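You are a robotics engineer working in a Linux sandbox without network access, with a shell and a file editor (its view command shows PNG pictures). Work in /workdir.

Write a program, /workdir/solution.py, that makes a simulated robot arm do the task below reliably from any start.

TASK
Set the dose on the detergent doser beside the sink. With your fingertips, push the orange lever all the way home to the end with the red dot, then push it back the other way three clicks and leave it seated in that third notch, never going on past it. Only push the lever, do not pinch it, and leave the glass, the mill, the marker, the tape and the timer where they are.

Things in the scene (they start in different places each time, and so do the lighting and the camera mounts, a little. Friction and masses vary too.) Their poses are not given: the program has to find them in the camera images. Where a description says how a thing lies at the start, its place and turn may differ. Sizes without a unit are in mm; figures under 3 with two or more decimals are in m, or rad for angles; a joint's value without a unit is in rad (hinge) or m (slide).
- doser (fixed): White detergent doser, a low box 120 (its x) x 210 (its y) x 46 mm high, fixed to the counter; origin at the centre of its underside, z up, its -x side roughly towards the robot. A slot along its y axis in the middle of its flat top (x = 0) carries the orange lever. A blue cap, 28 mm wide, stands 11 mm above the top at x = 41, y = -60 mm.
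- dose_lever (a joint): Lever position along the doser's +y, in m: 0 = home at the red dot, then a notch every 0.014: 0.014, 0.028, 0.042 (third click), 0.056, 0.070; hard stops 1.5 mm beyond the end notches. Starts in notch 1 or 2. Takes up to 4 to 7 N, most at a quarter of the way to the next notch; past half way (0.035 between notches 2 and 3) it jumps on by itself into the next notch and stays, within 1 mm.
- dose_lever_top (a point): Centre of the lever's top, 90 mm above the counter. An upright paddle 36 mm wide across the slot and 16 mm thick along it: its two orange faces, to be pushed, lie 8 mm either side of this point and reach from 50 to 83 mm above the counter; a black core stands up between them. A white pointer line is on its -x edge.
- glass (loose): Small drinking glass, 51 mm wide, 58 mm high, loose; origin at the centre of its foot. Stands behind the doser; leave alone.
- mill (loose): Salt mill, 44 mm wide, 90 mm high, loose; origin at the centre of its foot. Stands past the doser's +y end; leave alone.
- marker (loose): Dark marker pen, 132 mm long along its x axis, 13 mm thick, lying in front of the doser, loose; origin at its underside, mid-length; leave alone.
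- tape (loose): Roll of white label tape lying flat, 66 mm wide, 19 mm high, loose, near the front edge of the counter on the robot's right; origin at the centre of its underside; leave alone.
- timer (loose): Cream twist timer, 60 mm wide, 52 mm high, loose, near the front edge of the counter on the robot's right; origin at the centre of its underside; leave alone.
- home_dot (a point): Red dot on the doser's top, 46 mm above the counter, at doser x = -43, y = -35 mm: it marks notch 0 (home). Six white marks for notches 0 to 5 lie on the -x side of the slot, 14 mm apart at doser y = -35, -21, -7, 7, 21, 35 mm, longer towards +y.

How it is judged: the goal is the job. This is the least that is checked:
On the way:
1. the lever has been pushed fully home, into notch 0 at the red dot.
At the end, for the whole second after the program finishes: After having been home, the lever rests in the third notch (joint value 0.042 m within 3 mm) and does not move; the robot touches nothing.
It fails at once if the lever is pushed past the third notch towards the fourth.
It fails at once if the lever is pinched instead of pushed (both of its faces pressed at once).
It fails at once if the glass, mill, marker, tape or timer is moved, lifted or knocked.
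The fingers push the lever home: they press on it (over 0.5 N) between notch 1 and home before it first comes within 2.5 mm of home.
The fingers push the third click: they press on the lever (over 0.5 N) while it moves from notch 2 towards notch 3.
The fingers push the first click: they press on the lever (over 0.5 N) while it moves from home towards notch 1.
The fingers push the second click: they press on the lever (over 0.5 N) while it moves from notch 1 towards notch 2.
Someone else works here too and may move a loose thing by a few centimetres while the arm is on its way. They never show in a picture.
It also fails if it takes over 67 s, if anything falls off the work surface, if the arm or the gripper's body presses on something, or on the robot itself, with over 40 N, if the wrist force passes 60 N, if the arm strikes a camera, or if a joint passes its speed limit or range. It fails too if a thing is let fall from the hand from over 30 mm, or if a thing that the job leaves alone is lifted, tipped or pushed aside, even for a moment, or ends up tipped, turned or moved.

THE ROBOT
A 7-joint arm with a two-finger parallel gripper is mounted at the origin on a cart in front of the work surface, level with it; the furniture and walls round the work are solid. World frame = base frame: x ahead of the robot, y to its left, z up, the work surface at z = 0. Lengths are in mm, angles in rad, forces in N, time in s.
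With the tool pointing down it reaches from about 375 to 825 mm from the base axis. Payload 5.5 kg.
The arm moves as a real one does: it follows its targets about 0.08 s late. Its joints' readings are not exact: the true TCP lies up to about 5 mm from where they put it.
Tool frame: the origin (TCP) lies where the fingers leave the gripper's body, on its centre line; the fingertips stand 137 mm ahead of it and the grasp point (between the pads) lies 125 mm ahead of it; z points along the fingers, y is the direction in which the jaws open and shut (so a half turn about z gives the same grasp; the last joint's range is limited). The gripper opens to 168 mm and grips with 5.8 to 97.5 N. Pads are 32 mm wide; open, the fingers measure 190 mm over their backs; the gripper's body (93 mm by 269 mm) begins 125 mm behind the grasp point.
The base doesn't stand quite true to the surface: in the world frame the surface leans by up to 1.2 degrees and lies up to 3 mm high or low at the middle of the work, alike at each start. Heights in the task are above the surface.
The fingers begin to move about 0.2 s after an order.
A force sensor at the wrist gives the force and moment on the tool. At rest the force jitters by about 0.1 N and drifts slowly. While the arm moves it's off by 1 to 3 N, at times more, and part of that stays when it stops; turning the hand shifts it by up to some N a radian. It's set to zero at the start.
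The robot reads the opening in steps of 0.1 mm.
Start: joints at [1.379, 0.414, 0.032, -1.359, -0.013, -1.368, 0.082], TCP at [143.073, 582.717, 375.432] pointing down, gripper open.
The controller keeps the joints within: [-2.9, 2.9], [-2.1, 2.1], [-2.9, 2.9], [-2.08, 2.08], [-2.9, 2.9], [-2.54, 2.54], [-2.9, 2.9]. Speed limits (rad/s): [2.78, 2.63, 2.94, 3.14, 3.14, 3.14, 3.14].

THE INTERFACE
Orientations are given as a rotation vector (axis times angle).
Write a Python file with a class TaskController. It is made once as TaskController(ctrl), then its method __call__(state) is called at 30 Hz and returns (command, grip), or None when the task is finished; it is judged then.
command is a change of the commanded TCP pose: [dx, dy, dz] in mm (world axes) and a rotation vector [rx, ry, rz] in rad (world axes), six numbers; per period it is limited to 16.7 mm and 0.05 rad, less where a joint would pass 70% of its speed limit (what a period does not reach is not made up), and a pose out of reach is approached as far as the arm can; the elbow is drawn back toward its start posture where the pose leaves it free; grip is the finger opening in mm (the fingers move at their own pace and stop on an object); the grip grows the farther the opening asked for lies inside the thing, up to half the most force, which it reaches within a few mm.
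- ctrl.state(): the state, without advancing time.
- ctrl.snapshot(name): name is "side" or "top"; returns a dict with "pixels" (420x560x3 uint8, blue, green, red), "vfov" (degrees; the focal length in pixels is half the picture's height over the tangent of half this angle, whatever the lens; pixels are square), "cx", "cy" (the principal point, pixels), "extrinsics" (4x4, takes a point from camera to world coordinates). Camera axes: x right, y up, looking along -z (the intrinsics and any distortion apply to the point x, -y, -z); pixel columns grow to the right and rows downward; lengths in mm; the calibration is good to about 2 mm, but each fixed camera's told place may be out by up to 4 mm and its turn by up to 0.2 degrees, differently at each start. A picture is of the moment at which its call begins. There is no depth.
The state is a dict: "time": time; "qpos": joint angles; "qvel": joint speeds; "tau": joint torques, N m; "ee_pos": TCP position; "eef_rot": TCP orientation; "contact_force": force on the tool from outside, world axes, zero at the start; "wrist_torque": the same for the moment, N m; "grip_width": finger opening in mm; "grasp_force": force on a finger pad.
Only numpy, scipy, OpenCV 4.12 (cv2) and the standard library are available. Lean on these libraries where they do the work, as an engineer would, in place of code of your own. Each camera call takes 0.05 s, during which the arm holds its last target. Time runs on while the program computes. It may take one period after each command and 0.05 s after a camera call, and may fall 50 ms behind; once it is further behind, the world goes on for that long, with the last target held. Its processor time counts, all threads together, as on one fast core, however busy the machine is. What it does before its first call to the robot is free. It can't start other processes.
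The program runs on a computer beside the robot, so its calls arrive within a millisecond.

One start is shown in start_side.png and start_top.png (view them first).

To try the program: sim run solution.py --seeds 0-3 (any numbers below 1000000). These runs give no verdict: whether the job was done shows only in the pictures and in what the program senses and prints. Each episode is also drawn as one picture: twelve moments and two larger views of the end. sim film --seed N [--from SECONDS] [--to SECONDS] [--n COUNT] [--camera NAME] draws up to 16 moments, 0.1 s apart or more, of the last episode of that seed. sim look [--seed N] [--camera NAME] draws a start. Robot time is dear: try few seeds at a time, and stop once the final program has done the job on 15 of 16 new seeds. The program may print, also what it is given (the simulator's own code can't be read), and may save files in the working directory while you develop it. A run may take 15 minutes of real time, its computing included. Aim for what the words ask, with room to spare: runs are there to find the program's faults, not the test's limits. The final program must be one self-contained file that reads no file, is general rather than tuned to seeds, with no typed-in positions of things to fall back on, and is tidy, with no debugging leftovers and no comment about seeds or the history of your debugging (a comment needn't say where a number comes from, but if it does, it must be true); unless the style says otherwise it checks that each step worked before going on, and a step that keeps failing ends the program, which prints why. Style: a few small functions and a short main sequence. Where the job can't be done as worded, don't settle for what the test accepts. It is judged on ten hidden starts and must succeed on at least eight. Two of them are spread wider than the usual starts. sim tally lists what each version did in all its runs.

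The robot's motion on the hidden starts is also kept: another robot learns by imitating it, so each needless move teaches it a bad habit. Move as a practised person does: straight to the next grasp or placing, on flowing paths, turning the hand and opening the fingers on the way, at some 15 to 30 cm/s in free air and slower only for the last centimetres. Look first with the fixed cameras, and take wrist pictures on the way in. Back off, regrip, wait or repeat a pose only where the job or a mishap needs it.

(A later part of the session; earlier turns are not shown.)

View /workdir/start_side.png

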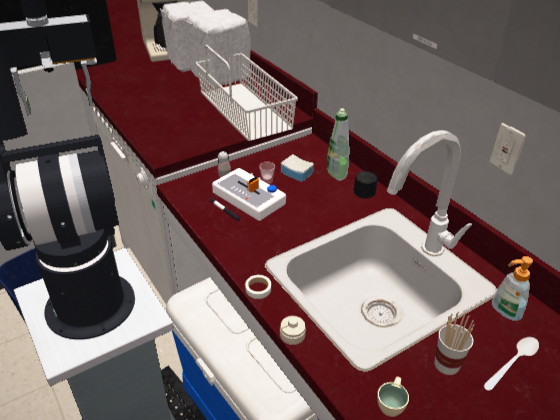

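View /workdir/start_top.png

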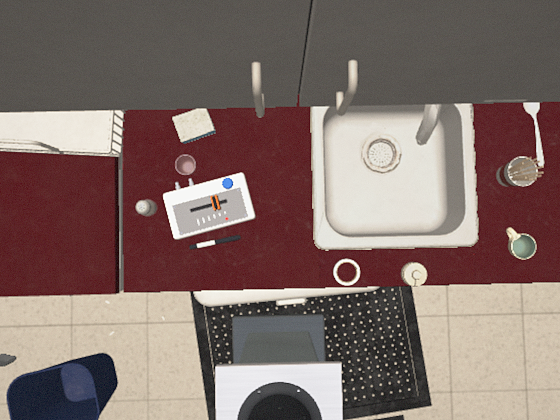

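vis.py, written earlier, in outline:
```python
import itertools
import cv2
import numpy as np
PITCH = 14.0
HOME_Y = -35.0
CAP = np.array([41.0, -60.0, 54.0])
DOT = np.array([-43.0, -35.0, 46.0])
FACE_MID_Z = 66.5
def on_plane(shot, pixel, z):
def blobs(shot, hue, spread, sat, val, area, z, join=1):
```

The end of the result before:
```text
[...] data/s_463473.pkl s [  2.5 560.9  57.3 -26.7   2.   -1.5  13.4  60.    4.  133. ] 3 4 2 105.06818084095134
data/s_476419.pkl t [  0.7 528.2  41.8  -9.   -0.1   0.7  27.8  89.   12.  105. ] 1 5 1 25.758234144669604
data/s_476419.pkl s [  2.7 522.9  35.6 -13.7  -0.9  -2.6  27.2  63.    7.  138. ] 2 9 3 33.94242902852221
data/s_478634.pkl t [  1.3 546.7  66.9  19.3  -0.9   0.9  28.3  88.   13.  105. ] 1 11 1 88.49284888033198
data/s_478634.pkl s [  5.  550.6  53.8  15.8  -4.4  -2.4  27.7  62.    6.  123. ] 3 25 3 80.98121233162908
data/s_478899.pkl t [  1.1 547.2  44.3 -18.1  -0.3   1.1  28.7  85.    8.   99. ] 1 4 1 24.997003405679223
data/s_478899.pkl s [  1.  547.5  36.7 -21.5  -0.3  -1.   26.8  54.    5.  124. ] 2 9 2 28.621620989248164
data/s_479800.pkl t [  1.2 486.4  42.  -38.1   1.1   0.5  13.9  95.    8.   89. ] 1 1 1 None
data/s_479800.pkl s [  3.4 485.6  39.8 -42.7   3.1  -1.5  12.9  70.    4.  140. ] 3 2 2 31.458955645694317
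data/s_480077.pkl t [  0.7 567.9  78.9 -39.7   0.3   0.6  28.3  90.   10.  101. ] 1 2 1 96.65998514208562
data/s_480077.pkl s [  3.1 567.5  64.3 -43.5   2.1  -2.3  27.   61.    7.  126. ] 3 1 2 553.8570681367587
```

```bash
cd /workdir; sed '/^if __name__/,$d' vis.py > exp.py; cat >> exp.py <<'E'
from scipy.spatial.transform import Rotation as Rot
import pickle
class TaskController:
    def __init__(s,c): s.c=c; s.g=s.run(); s.log=[]; s.ph=0
    def __call__(s,st):
        s.st=st
        r=next(s.g,None)
        s.log.append(dict(st,cmd=s.p.copy(),ph=s.ph))
        if r is None: pickle.dump((s.fit,s.log,s.c.snapshot('side'),s.c.snapshot('top')),open('/workdir/data/l_%d.pkl'%s.fit[1],'wb'))
        return r
    def to(s,p,dr=np.zeros(3)):
        d=p-s.p; s.p=p
        return np.r_[d,dr],54.
    def run(s):
        s.p=np.array(s.st['ee_pos'])
        s.fit=f=find(s.c.snapshot('top'))[0]; print(f)
        R=Rot.from_euler('z',f[3],degrees=True); ax=R.apply([0,1,0])
        n=round(f[6]/14)
        goal=np.r_[f[1:3],65]+ax*(14*n-35)
        turn=(R*Rot.from_rotvec([np.pi,0,0])*Rot.from_rotvec(s.st['eef_rot']).inv()).as_rotvec()
        goal[2]+=137
        from scipy.interpolate import BPoly
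        up=np.array([0,0,1.])
        path=BPoly(np.array([s.p,goal+up*150,goal+up*110,goal+up*70,goal])[:,None],[0,1])
        N=110; k0=0
        for i in range(1,N+1):
            t=i/N; u=t*t*(3-2*t); k=min(1,t/.6); k=k*k*(3-2*k)
            yield s.to(path(u),turn*(k-k0)); k0=k
        s.ph=1
        for i in range(10): yield s.to(s.p)
        f0=s.st['contact_force']@ax
        s.ph=2
        for i in range(200):
            if s.st['contact_force']@ax-f0>11: break
            yield s.to(s.p-ax*.5)
        stop=s.st['ee_pos']@ax
        s.ph=3
        end=stop+(s.st['grip_width']-16)+1.5+39
        while s.p@ax<end: yield s.to(s.p+ax*.5)
        s.ph=4
        for i in range(10): yield s.to(s.p)
        for i in range(20): yield s.to(s.p+up*3-ax*.2)
E
sim run exp.py --seeds 0-2
cat > pl.py <<'E'
import pickle,glob,numpy as np,cv2
ims=[]
for fn in sorted(glob.glob('data/l_*.pkl'))[:4]:
    f,L,*_=pickle.load(open(fn,'rb'))
    a=np.radians(f[3]); ax=np.array([-np.sin(a),np.cos(a),0]); o=np.r_[f[1:3],0]
    im=np.full((450,1500,3),255,np.uint8)
    X=lambda y:int(750+(y+25)*12); Y=lambda v:int(280-v*12)
    for v in range(-10,25,5): cv2.line(im,(0,Y(v)),(1500,Y(v)),(210,)*3); cv2.putText(im,str(v),(0,Y(v)),0,.4,(0,0,0))
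    for v in range(-80,40,5): cv2.line(im,(X(v),0),(X(v),450),(210,)*3); cv2.putText(im,str(v),(X(v),440),0,.4,(0,0,0))
    L=[l for l in L if l['ph']>0]
    for fun,c in((lambda l:l['contact_force']@ax,(255,0,0)),(lambda l:l['grasp_force'],(0,0,255)),(lambda l:(l['grip_width']-54)*5,(0,160,0)),(lambda l:l['contact_force'][2],(160,160,0))):
        cv2.polylines(im,[np.array([(X((l['ee_pos']-o)@ax),Y(fun(l))) for l in L])],False,c)
    ims.append(im)
cv2.imwrite('p.png',np.vstack(ims))
E
python3 pl.py; ls pics
```

View /workdir/p.png

```text
seed 0: ran (15.28 s)
  peaks (forces smoothed over 0.04 s; joint_speed as a share of its limit): {'wrist_N': 14.59, 'joint_speed': 0.27}
  printed:
    [ 7.08481398e-01  5.28405418e+02  4.17419885e+01 -9.06308606e+00
     -4.88665212e-01  5.12983627e-01  2.78560805e+01  8.90000000e+01
      1.10000000e+01  1.05000000e+02]
seed 1: ran (13.75 s)
  peaks (forces smoothed over 0.04 s; joint_speed as a share of its limit): {'wrist_N': 16.27, 'joint_speed': 0.27}
  printed:
    [  1.54893125 546.44913777  66.61652665  19.58427436  -0.81162965
       1.31925938  28.52378414  88.          12.         104.        ]
seed 2: ran (13.92 s)
  peaks (forces smoothed over 0.04 s; joint_speed as a share of its limit): {'wrist_N': 12.46, 'joint_speed': 0.28}
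  printed:
    [ 1.00249442e+00  5.61261028e+02  5.56505792e+01 -2.31406983e+01
      3.08746188e-01  9.53766664e-01  1.47144142e+01  8.70000000e+01
      1.00000000e+01  9.90000000e+01]
seed 0 drawn, picture: /workdir/pics/film_11_0.png
seed 1 drawn, picture: /workdir/pics/film_11_1.png
seed 2 drawn, picture: /workdir/pics/film_11_2.png
3 run
film_11_0.png
film_11_1.png
film_11_2.png
```

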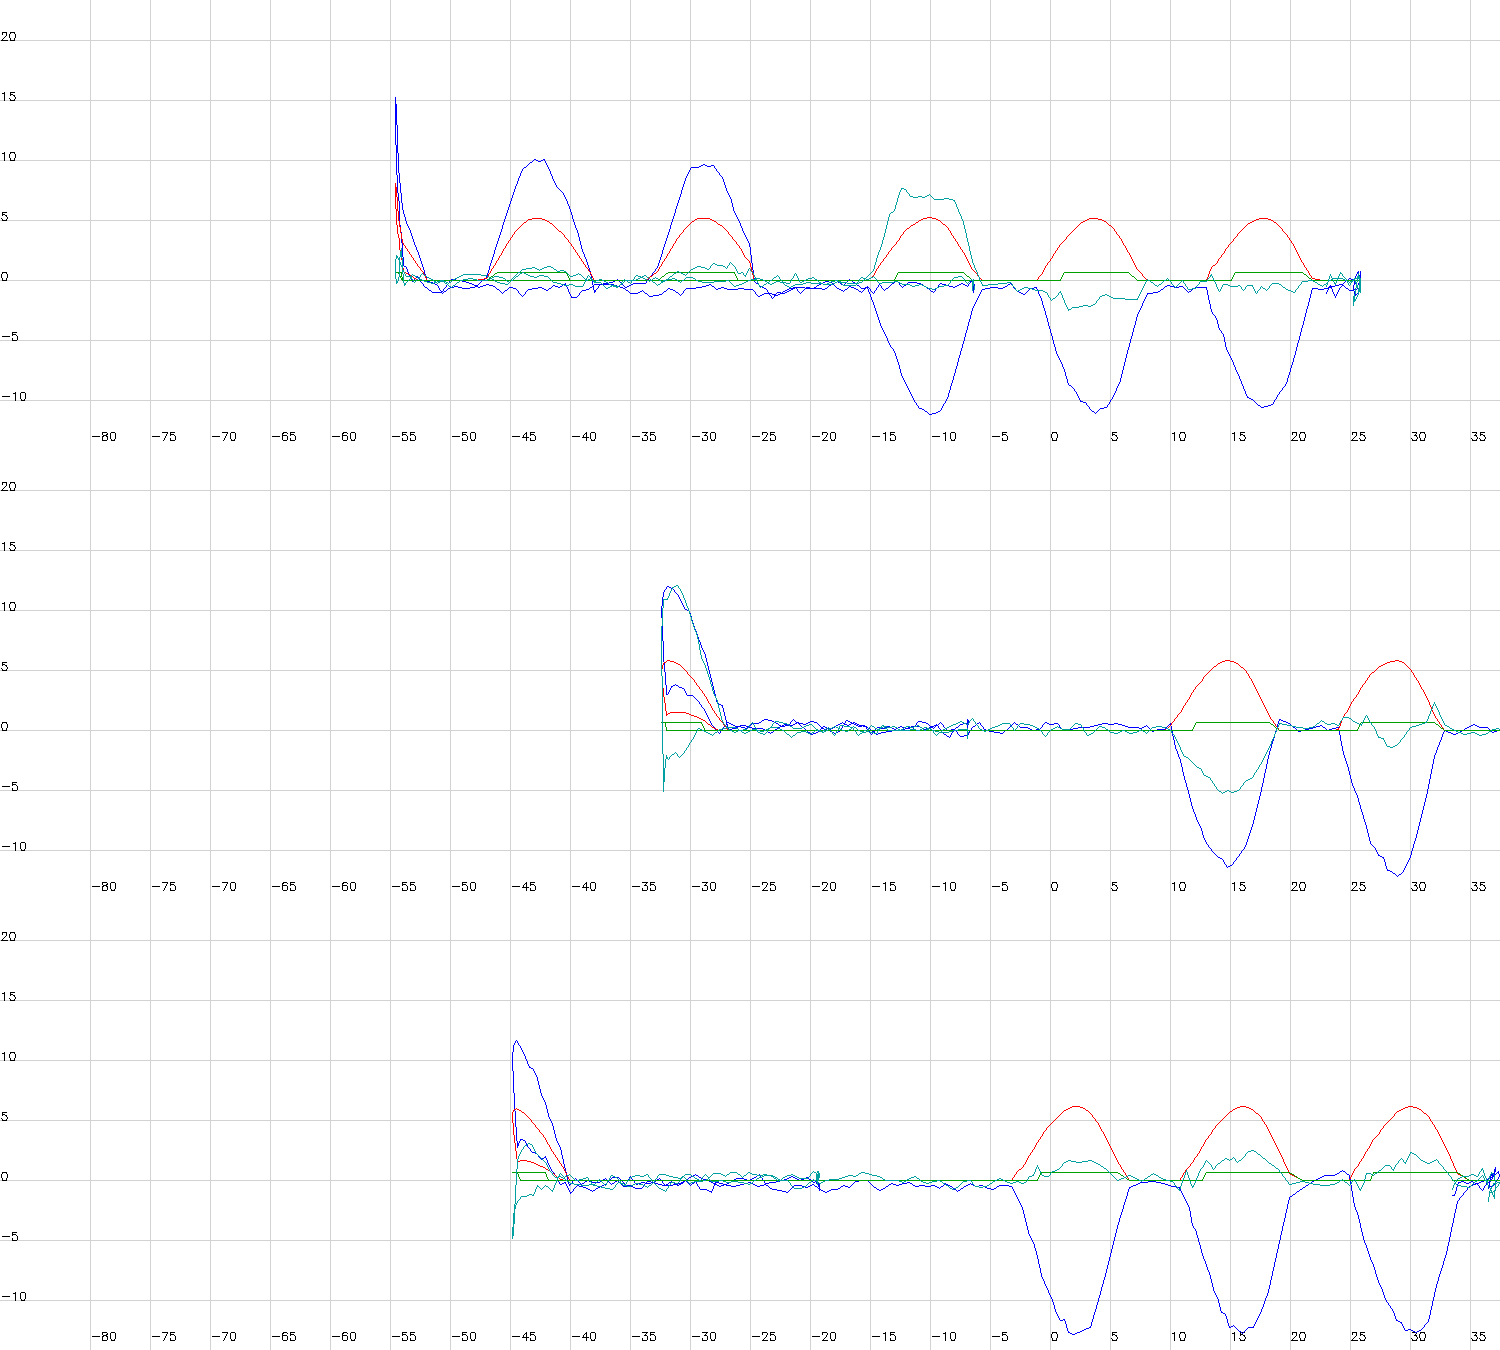

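View /workdir/pics/film_11_0.png

```bash
cd /workdir; cat > v2.py <<'E'
import pickle,glob,numpy as np,cv2
from vis import *
np.set_printoptions(precision=2,suppress=True,linewidth=200)
I=[]
for fn in sorted(glob.glob('data/l_*.pkl')):
    f,L,s,t=pickle.load(open(fn,'rb'))
    I.append(np.vstack([cv2.resize(s['pixels'][110:250,180:320],None,fx=4,fy=4,interpolation=cv2.INTER_CUBIC),s['pixels'],t['pixels']]))
    print(fn,[ (l['ee_pos']-l['cmd'], l['qpos']) for l in L if l['ph']==1][-1])
    print(np.array([l['grasp_force'] for l in L]))
print(np.array([l['grip_width'] for l in L[:110:4]]))
print(np.array([np.r_[l['ee_pos'],l['contact_force']] for l in L[:125:4]]))
cv2.imwrite('z.png',np.hstack(I))
E
python3 v2.py
```

View /workdir/z.png

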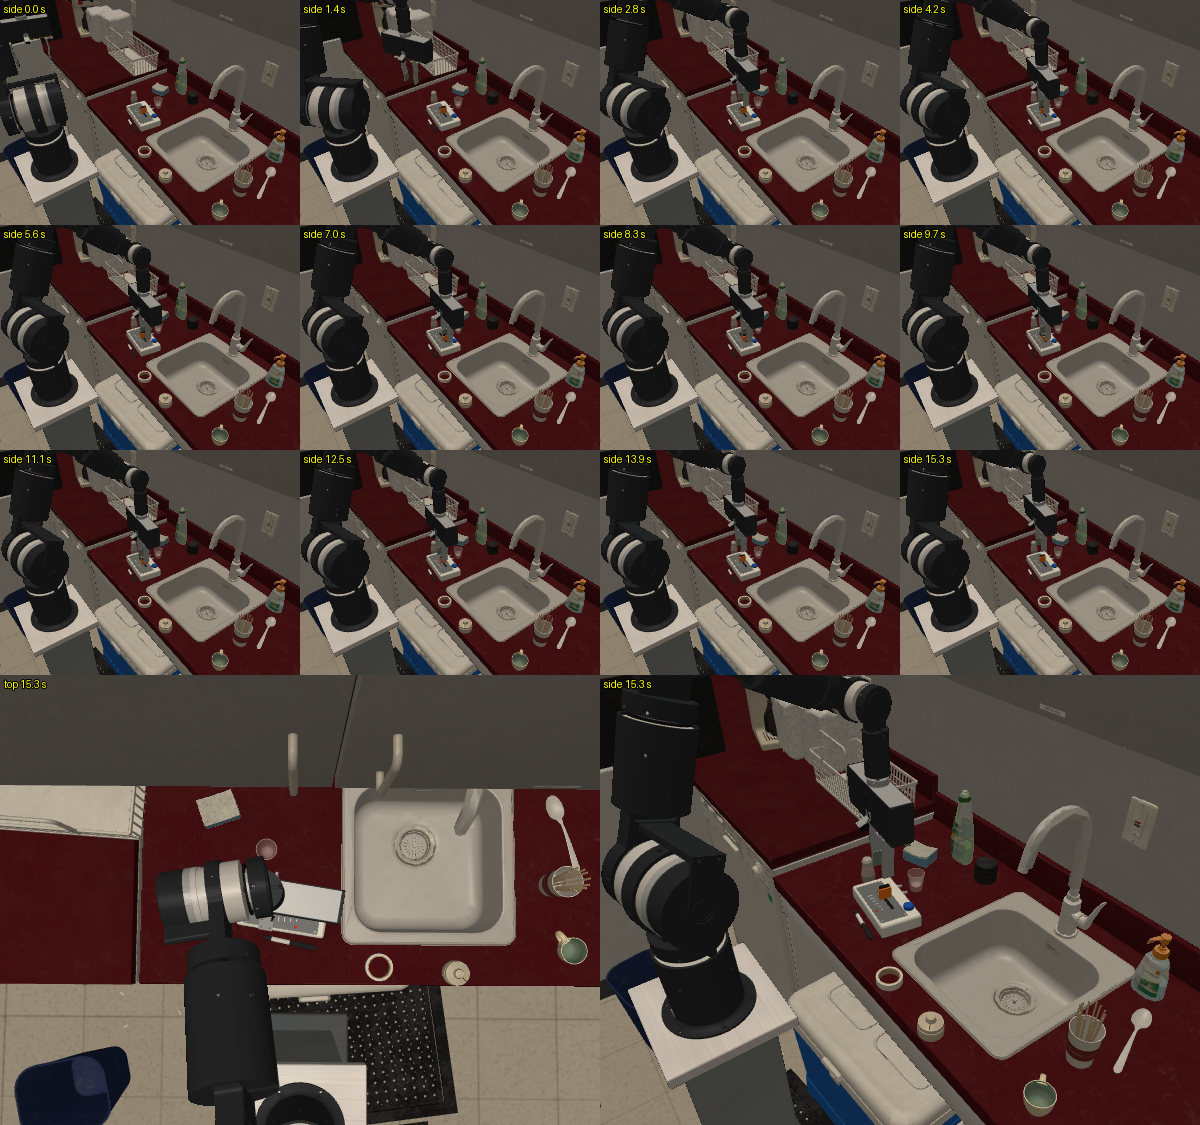

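```text
data/l_528.pkl (array([-0.79,  0.72, -1.13]), array([ 0.32,  0.51, -0.23, -1.73,  0.14, -0.93,  0.19]))
[0.   0.   0.   0.   0.   0.   0.   0.   0.   0.   0.   0.   0.   0.   0.   0.   0.   0.   0.   0.   0.   0.   0.   0.   0.   0.   0.   0.   0.   0.   0.   0.   0.   0.   0.   0.   0.   0.   0.
 0.   0.   0.   0.   0.   0.   0.   0.   0.   0.   0.   0.   0.   0.   0.   0.   0.   0.   0.   0.   0.   0.   0.   0.   0.   0.   0.   0.   0.   0.   0.   0.   0.   0.   0.   0.   0.   0.   0.
 0.   0.   0.   0.   0.   0.   0.   0.   0.   0.   0.   0.   0.   0.   0.   0.   0.   0.   0.   0.   0.   0.   0.   0.   0.   0.   0.   0.   0.   0.   0.   0.   0.   0.   0.   0.   0.   0.   0.
 0.   0.   0.   0.   0.   0.   0.   0.   0.   0.   0.   0.   0.   0.   0.   0.   0.   0.   0.   0.   0.   0.   0.   0.   0.   0.   0.   0.   0.   0.   0.   0.   0.   0.   0.   0.   0.   0.   0.
 0.   0.   0.   0.   1.57 1.88 2.36 2.85 3.32 3.71 4.08 4.42 4.72 4.95 5.11 5.17 5.09 4.83 4.31 3.47 2.22 0.67 0.   0.   0.   0.   0.   0.   0.   0.   0.63 1.07 1.54 2.03 2.52 3.03 3.48 3.87 4.23
 4.55 4.82 5.02 5.14 5.15 5.01 4.65 4.02 3.02 1.62 0.09 0.   0.   0.   0.   0.   0.   0.   0.   0.68 1.14 1.61 2.1  2.6  3.11 5.18 7.48 8.   7.05 4.75 4.37 4.01 3.33 2.72 2.05 1.28 0.76 0.59 0.53
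 0.42 0.25 0.   0.   0.   0.   0.   0.   0.   0.   0.   0.   0.   0.   0.   0.   0.   0.   0.   0.   0.   0.   0.   0.   0.   0.   0.   0.   0.   0.   0.   0.   0.   0.   0.   0.   0.   0.   0.
 0.   0.   0.   0.   0.   0.   0.   0.   0.   0.   0.   0.   0.   0.   0.   0.   0.   0.   0.   0.   0.   0.   0.   0.   0.   0.   0.   0.   0.   0.   0.   0.   0.   0.   0.4  0.97 1.43 1.9  2.38
 2.88 3.32 3.71 4.08 4.44 4.73 4.96 5.12 5.18 5.1  4.85 4.34 3.46 2.26 0.84 0.   0.   0.   0.   0.   0.   0.   0.   0.43 1.21 1.83 2.42 2.99 3.32 3.69 4.07 4.41 4.7  4.94 5.09 5.15 5.08 4.83 4.32
 3.46 2.29 0.89 0.   0.   0.   0.   0.   0.   0.   0.   0.   1.04 1.38 1.76 2.18 2.64 3.12 3.57 3.96 4.31 4.61 4.86 5.04 5.14 5.12 4.95 4.56 3.83 2.79 1.48 0.09 0.   0.   0.   0.   0.   0.   0.
 0.   0.   0.   0.   0.   0.   0.   0.   0.   0.   0.   0.   0.   0.   0.   0.   0.   0.   0.   0.   0.   0.   0.   0.   0.   0.  ]
data/l_546.pkl (array([-0.38,  0.05, -1.45]), array([ 0.32,  0.53, -0.18, -1.67,  0.11, -0.95, -0.25]))
[0.   0.   0.   0.   0.   0.   0.   0.   0.   0.   0.   0.   0.   0.   0.   0.   0.   0.   0.   0.   0.   0.   0.   0.   0.   0.   0.   0.   0.   0.   0.   0.   0.   0.   0.   0.   0.   0.   0.
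 0.   0.   0.   0.   0.   0.   0.   0.   0.   0.   0.   0.   0.   0.   0.   0.   0.   0.   0.   0.   0.   0.   0.   0.   0.   0.   0.   0.   0.   0.   0.   0.   0.   0.   0.   0.   0.   0.   0.
 0.   0.   0.   0.   0.   0.   0.   0.   0.   0.   0.   0.   0.   0.   0.   0.   0.   0.   0.   0.   0.   0.   0.   0.   0.   0.   0.   0.   0.   0.   0.   0.   0.   0.   0.   0.   0.   0.   0.
 0.   0.   0.   0.   0.   0.   0.   0.   0.   0.   0.   0.   0.   0.   0.   0.   0.   0.   0.   0.   0.   0.   0.   0.   0.   0.   0.   0.   0.   0.   0.   0.   0.   0.   0.   0.   0.   0.   0.
 0.   0.   0.   0.   0.   0.   0.   0.67 1.11 1.66 2.23 2.81 3.29 3.75 4.17 4.57 4.93 5.26 5.51 5.69 5.78 5.51 4.98 4.03 2.93 2.51 1.94 1.25 1.36 1.44 1.49 1.48 1.43 1.35 1.21 1.   0.69 0.18 0.
 0.   0.   0.   0.   0.   0.   0.   0.   0.   0.   0.   0.   0.   0.   0.   0.   0.   0.   0.   0.   0.   0.   0.   0.   0.   0.   0.   0.   0.   0.   0.   0.   0.   0.   0.   0.   0.   0.   0.
 0.   0.   0.   0.   0.   0.   0.   0.   0.   0.   0.   0.   0.   0.   0.   0.   0.   0.   0.   0.   0.   0.   0.   0.   0.   0.   0.   0.   0.   0.   0.   0.   0.38 0.97 1.5  2.04 2.57 3.12 3.63
 4.08 4.49 4.87 5.2  5.47 5.67 5.76 5.71 5.47 4.94 4.03 2.74 1.13 0.   0.   0.   0.   0.   0.   0.   0.   0.02 1.09 1.74 2.36 2.98 3.57 4.12 4.62 4.95 5.17 5.43 5.61 5.72 5.8  5.61 5.08 4.12 2.81
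 1.19 0.   0.   0.   0.   0.   0.   0.   0.   0.   0.91 1.6  2.29 2.94 3.49 3.84 4.28 4.68 5.04 5.35 5.58 5.72 5.74 5.61 5.25 4.64 3.89 2.67 1.06 0.   0.   0.   0.   0.   0.   0.   0.   0.   0.
 0.   0.   0.   0.   0.   0.   0.   0.   0.   0.   0.   0.   0.   0.   0.   0.   0.   0.   0.  ]
data/l_561.pkl (array([-2.37,  2.81, -0.92]), array([ 0.31,  0.54, -0.22, -1.66,  0.14, -0.95,  0.44]))
[0.   0.   0.   0.   0.   0.   0.   0.   0.   0.   0.   0.   0.   0.   0.   0.   0.   0.   0.   0.   0.   0.   0.   0.   0.   0.   0.   0.   0.   0.   0.   0.   0.   0.   0.   0.   0.   0.   0.
 0.   0.   0.   0.   0.   0.   0.   0.   0.   0.   0.   0.   0.   0.   0.   0.   0.   0.   0.   0.   0.   0.   0.   0.   0.   0.   0.   0.   0.   0.   0.   0.   0.   0.   0.   0.   0.   0.   0.
 0.   0.   0.   0.   0.   0.   0.   0.   0.   0.   0.   0.   0.   0.   0.   0.   0.   0.   0.   0.   0.   0.   0.   0.   0.   0.   0.   0.   0.   0.   0.   0.   0.   0.   0.   0.   0.   0.   0.
 0.   0.   0.   0.   0.   0.   0.   0.   0.   0.   0.   0.   0.   0.   0.   0.   0.   0.   0.   0.   0.   0.   0.   0.   0.   0.   0.   0.   0.   0.   0.   0.   0.   0.   0.   0.   0.   0.   0.
 0.   0.   0.   0.   0.   0.   0.   0.   0.   0.87 1.35 1.86 2.38 2.92 3.44 3.89 4.31 4.72 5.09 5.43 5.72 5.94 5.83 5.42 4.15 2.69 1.47 1.59 1.6  1.55 1.46 1.33 1.16 0.94 0.69 0.41 0.04 0.   0.
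 0.   0.   0.   0.   0.   0.   0.   0.   0.   0.   0.   0.   0.   0.   0.   0.   0.   0.   0.   0.   0.   0.   0.   0.   0.   0.   0.   0.   0.   0.   0.   0.   0.   0.   0.   0.   0.   0.   0.
 0.   0.   0.   0.   0.   0.   0.   0.   0.   0.   0.   0.   0.   0.   0.   0.   0.   0.   0.   0.   0.   0.   0.   0.   0.   0.   0.   0.   0.   0.   0.   0.   0.   0.68 1.05 1.54 2.03 2.54 3.09
 3.59 4.02 4.42 4.81 5.17 5.48 5.76 5.97 6.09 6.11 5.96 5.56 4.8  3.43 1.51 0.   0.   0.   0.   0.   0.   0.86 1.16 1.46 1.86 2.31 2.82 3.35 3.81 4.24 4.63 4.99 5.33 5.62 5.86 6.04 6.12 6.06 5.81
 5.26 4.23 2.58 0.55 0.   0.   0.   0.   0.   0.   0.89 1.22 1.5  1.89 2.34 2.86 3.37 3.83 4.25 4.63 4.99 5.32 5.61 5.86 6.03 6.12 6.06 5.82 5.27 4.24 2.61 0.58 0.   0.   0.   0.   0.   0.   0.
 0.   0.   0.   0.   0.   0.   0.   0.   0.   0.   0.   0.   0.   0.   0.   0.   0.   0.   0.   0.   0.   0.   0.   0.  ]
[167.64 167.64 160.32 133.32 104.16  75.    55.68  54.12  54.    54.    54.    54.    54.    54.    54.    54.    54.    54.    54.    54.    54.    54.    54.    54.    54.    54.    54.    54.  ]
[[142.98 582.6  374.9    0.     0.     0.  ]
 [143.12 582.1  374.89  -1.44   1.82   1.02]
 [152.31 568.29 372.72  -2.61   2.29  -1.71]
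 [175.94 537.13 371.97  -0.09   0.04  -1.57]
 [207.12 495.8  371.03   0.82   1.18   0.47]
 [244.15 446.46 368.97   0.85   0.68   1.55]
 [284.28 393.08 366.18   0.29  -0.31   0.35]
 [324.46 339.81 362.5   -1.19   0.32   2.75]
 [364.2  286.98 359.19   1.05  -0.47   1.16]
 [400.18 235.4  352.61  -0.34  -2.15  -1.5 ]
 [433.52 190.76 345.64   0.44  -1.95  -2.55]
 [462.42 152.61 338.32   2.24  -0.08  -1.46]
 [486.16 121.04 330.41   0.03  -0.64  -0.17]
 [505.05  96.02 322.09   0.49  -0.36  -1.04]
 [519.43  76.38 313.48  -1.03  -1.11   1.53]
 [529.86  60.19 304.95   0.47  -1.99   0.31]
 [537.86  51.57 295.24   0.64   1.11   0.12]
 [544.95  47.95 285.49   0.28  -0.31   0.  ]
 [548.95  45.24 275.42  -0.25  -0.24  -0.18]
 [549.67  42.11 264.51  -0.51  -0.16   0.17]
 [550.4   40.62 254.17  -0.32  -0.02  -0.58]
 [550.75  39.98 244.22  -0.91   0.19  -0.37]
 [550.89  39.6  234.82  -0.17  -0.52  -0.11]
 [550.95  39.45 226.15   0.12   0.     0.08]
 [550.95  39.34 218.44  -0.42  -0.6    0.12]
 [550.96  39.29 211.95  -0.12  -0.43   0.2 ]
 [550.97  39.27 207.     0.49   0.07   0.32]
 [550.95  39.26 203.79  -0.11  -0.71   0.14]
 [550.76  39.18 201.75  -0.75   0.13   0.34]
 [550.52  39.09 200.59  -0.54  -0.13   0.05]
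 [550.7   39.16 201.35   0.51  -0.74   0.09]
 [550.72  38.69 202.35  -0.66   0.02   0.72]]
```

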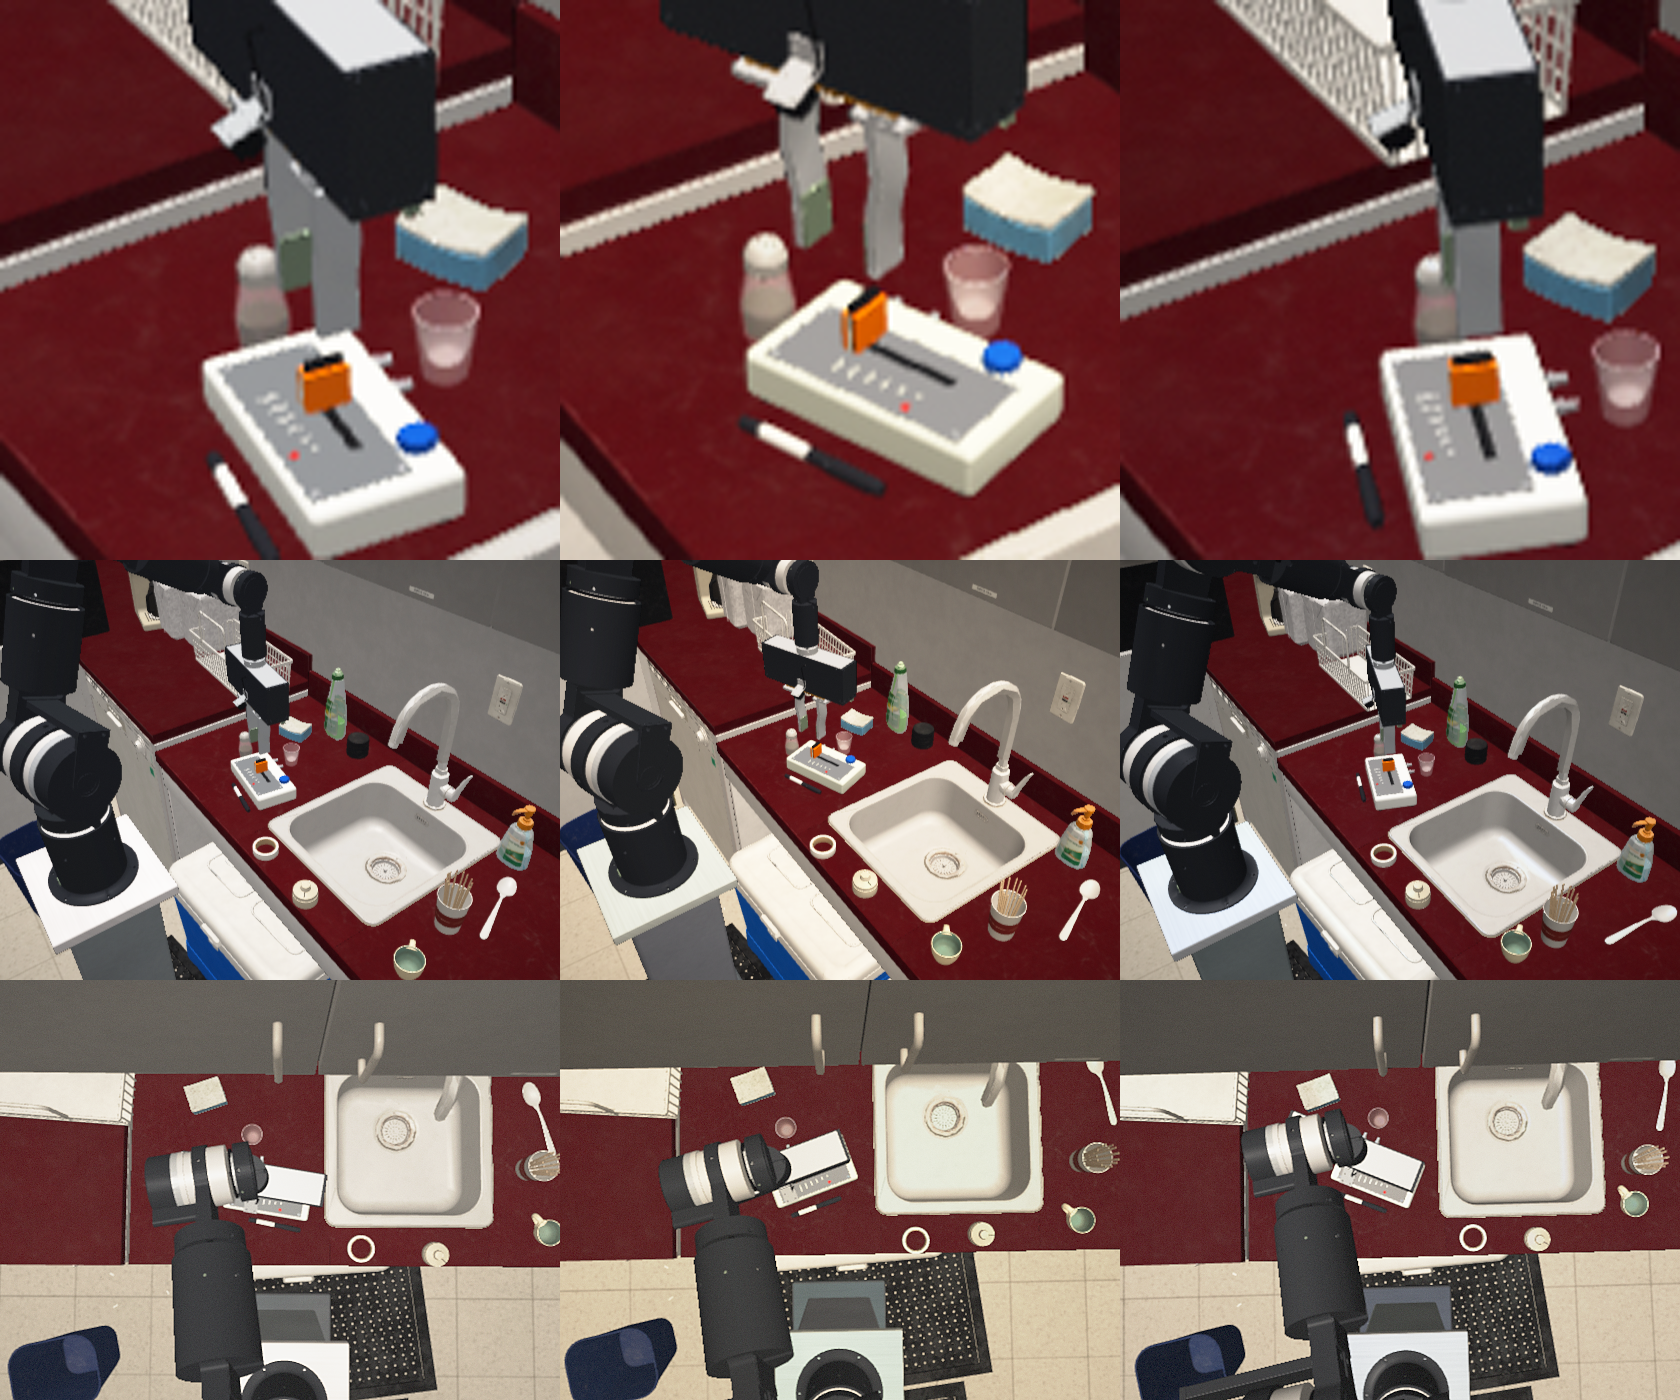

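```bash
cd /workdir; cat > v3.py <<'E'
import pickle,glob,numpy as np
from scipy.spatial.transform import Rotation as R
np.set_printoptions(precision=2,suppress=True,linewidth=200)
f,L,s,t=pickle.load(open('data/l_561.pkl','rb'))
for i in list(range(3,130,4))+list(range(130,len(L),14)):
    l=L[i]; print(i,round(l['time'],2),l['ph'],l['ee_pos']-(L[i-3]['cmd']), R.from_rotvec(l['eef_rot']).as_euler('xyz',degrees=True), l['qpos'])
E
python3 v3.py
```

```text
3 0.15 0 [-0.38  0.53  0.04] [-180.      0.05   76.21] [ 1.38  0.41  0.03 -1.36 -0.01 -1.37  0.08]
7 0.28 0 [-4.43  4.34 -1.01] [-179.94    0.12   75.2 ] [ 1.37  0.4   0.02 -1.38 -0.01 -1.36  0.08]
11 0.42 0 [-4.01  3.63 -1.05] [179.97   0.21  71.79] [ 1.35  0.37 -0.01 -1.44  0.   -1.34  0.09]
15 0.55 0 [-4.    3.98  0.16] [179.95   0.12  66.85] [ 1.32  0.32 -0.06 -1.5   0.02 -1.32  0.09]
19 0.68 0 [-4.17  4.22  0.96] [179.94   0.06  60.6 ] [ 1.27  0.28 -0.12 -1.57  0.03 -1.29  0.1 ]
23 0.82 0 [-4.29  4.44  1.66] [179.95   0.    53.22] [ 1.21  0.24 -0.18 -1.63  0.04 -1.27  0.1 ]
27 0.95 0 [-5.24  5.9   2.32] [179.97  -0.06  45.04] [ 1.14  0.23 -0.24 -1.67  0.06 -1.25  0.1 ]
31 1.08 0 [-5.83  6.86  3.49] [-179.95   -0.2    36.34] [ 1.05  0.23 -0.3  -1.68  0.07 -1.24  0.1 ]
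35 1.22 0 [-6.5   5.11  3.63] [-179.89   -0.17   27.24] [ 0.95  0.24 -0.35 -1.68  0.09 -1.23  0.11]
39 1.35 0 [-6.74  4.02  2.68] [-179.93   -0.02   18.13] [ 0.85  0.28 -0.38 -1.67  0.11 -1.22  0.12]
43 1.48 0 [-6.1   3.68  2.42] [-179.96    0.01    9.33] [ 0.75  0.32 -0.41 -1.64  0.13 -1.21  0.15]
47 1.62 0 [-5.69  3.22  2.2 ] [-179.99    0.03    1.08] [ 0.67  0.36 -0.42 -1.61  0.15 -1.2   0.2 ]
51 1.75 0 [-5.36  2.88  2.05] [179.99   0.05  -6.37] [ 0.6   0.4  -0.43 -1.58  0.17 -1.2   0.25]
55 1.88 0 [-5.09  2.41  2.08] [179.97   0.04 -12.77] [ 0.55  0.43 -0.43 -1.56  0.19 -1.19  0.31]
59 2.02 0 [-4.94  0.06  2.65] [179.88  -0.04 -18.04] [ 0.51  0.46 -0.43 -1.55  0.2  -1.18  0.36]
63 2.15 0 [-4.45 -0.09  2.8 ] [179.89  -0.09 -21.56] [ 0.47  0.48 -0.42 -1.55  0.2  -1.16  0.4 ]
67 2.28 0 [-2.61  2.53  2.47] [-179.97   -0.12  -23.01] [ 0.45  0.49 -0.4  -1.55  0.2  -1.14  0.41]
71 2.42 0 [-0.53  4.56  2.86] [-179.71   -0.2   -23.31] [ 0.42  0.5  -0.38 -1.55  0.2  -1.12  0.41]
75 2.55 0 [-1.53  3.74  1.98] [-179.86   -0.11  -23.24] [ 0.41  0.51 -0.36 -1.56  0.19 -1.1   0.41]
79 2.68 0 [-1.88  3.35  1.52] [-179.93   -0.07  -23.2 ] [ 0.39  0.52 -0.34 -1.58  0.19 -1.08  0.41]
83 2.82 0 [-1.95  3.28  1.3 ] [-179.96   -0.06  -23.08] [ 0.38  0.52 -0.33 -1.59  0.18 -1.06  0.41]
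87 2.95 0 [-2.02  3.19  1.15] [-179.99   -0.06  -23.06] [ 0.37  0.53 -0.31 -1.6   0.18 -1.04  0.41]
91 3.08 0 [-2.02  3.1   1.06] [-179.99   -0.05  -23.1 ] [ 0.36  0.53 -0.3  -1.62  0.18 -1.02  0.41]
95 3.22 0 [-2.02  3.    0.99] [180.    -0.05 -23.12] [ 0.35  0.54 -0.28 -1.63  0.17 -1.    0.41]
99 3.35 0 [-2.05  2.97  0.9 ] [179.99  -0.05 -23.13] [ 0.34  0.54 -0.27 -1.64  0.17 -0.98  0.42]
103 3.48 0 [-2.04  2.92  0.84] [179.99  -0.05 -23.14] [ 0.33  0.55 -0.26 -1.65  0.16 -0.97  0.42]
107 3.62 0 [-2.05  2.92  0.76] [179.99  -0.05 -23.14] [ 0.33  0.55 -0.25 -1.65  0.16 -0.96  0.43]
111 3.75 1 [-2.17  2.86  0.13] [179.95  -0.   -23.14] [ 0.32  0.55 -0.24 -1.66  0.15 -0.96  0.43]
115 3.88 1 [-2.45  2.75 -1.29] [179.86   0.1  -23.15] [ 0.31  0.55 -0.23 -1.66  0.14 -0.96  0.44]
119 4.02 1 [-2.37  2.81 -0.92] [179.88   0.08 -23.14] [ 0.31  0.54 -0.22 -1.66  0.14 -0.95  0.44]
123 4.15 2 [-1.95  3.13  0.2 ] [179.97  -0.02 -23.12] [ 0.3   0.54 -0.21 -1.66  0.13 -0.95  0.44]
127 4.28 2 [-1.99  3.08  0.62] [179.99  -0.05 -23.13] [ 0.29  0.53 -0.21 -1.67  0.13 -0.95  0.44]
130 4.38 2 [-2.02  2.87  0.75] [179.99  -0.06 -23.16] [ 0.29  0.53 -0.2  -1.67  0.13 -0.95  0.44]
144 4.85 2 [-1.98  2.98  0.74] [180.    -0.06 -23.16] [ 0.26  0.52 -0.18 -1.69  0.11 -0.95  0.44]
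158 5.32 2 [-1.96  2.99  0.76] [180.    -0.06 -23.2 ] [ 0.24  0.51 -0.17 -1.7   0.1  -0.94  0.44]
172 5.78 2 [-1.46  4.19  0.76] [-179.88   -0.09  -23.13] [ 0.22  0.5  -0.15 -1.71  0.09 -0.93  0.44]
186 6.25 3 [-2.    2.87  0.56] [-179.96   -0.13  -23.05] [ 0.21  0.5  -0.14 -1.72  0.08 -0.93  0.45]
200 6.72 3 [-2.02  2.55  1.16] [-179.96   -0.13  -23.16] [ 0.21  0.5  -0.12 -1.71  0.07 -0.94  0.47]
214 7.18 3 [-1.85  1.94  1.3 ] [-179.97   -0.11  -23.24] [ 0.21  0.5  -0.11 -1.71  0.06 -0.94  0.48]
228 7.65 3 [-2.    2.5   0.76] [-180.     -0.06  -23.18] [ 0.22  0.5  -0.1  -1.7   0.06 -0.94  0.5 ]
242 8.12 3 [-2.03  2.85  0.74] [180.    -0.06 -23.15] [ 0.22  0.5  -0.09 -1.69  0.05 -0.95  0.52]
256 8.58 3 [-2.04  2.87  0.74] [180.    -0.06 -23.14] [ 0.22  0.51 -0.08 -1.69  0.05 -0.95  0.53]
270 9.05 3 [-2.23  2.4   0.72] [179.94  -0.05 -23.13] [ 0.23  0.51 -0.07 -1.68  0.04 -0.95  0.55]
284 9.52 3 [-2.92  0.58  0.64] [179.77  -0.   -23.19] [ 0.23  0.51 -0.06 -1.67  0.03 -0.96  0.56]
298 9.98 3 [-2.13  2.46  0.75] [179.97  -0.06 -23.15] [ 0.24  0.52 -0.06 -1.66  0.03 -0.96  0.57]
312 10.45 3 [-2.78  0.71  0.67] [179.8   -0.01 -23.2 ] [ 0.24  0.52 -0.05 -1.66  0.03 -0.96  0.59]
326 10.92 3 [-2.14  2.42  0.75] [179.97  -0.05 -23.16] [ 0.25  0.53 -0.05 -1.65  0.03 -0.97  0.6 ]
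340 11.38 3 [-2.8   0.7   0.62] [179.8  -0.  -23.2] [ 0.25  0.53 -0.04 -1.64  0.02 -0.97  0.61]
354 11.85 4 [-1.81  3.68  0.73] [-179.98   -0.06  -23.09] [ 0.26  0.53 -0.04 -1.63  0.02 -0.97  0.62]
368 12.32 4 [-1.96  4.11  0.8 ] [-179.96   -0.1   -23.1 ] [ 0.25  0.49 -0.03 -1.6   0.02 -1.05  0.62]
```

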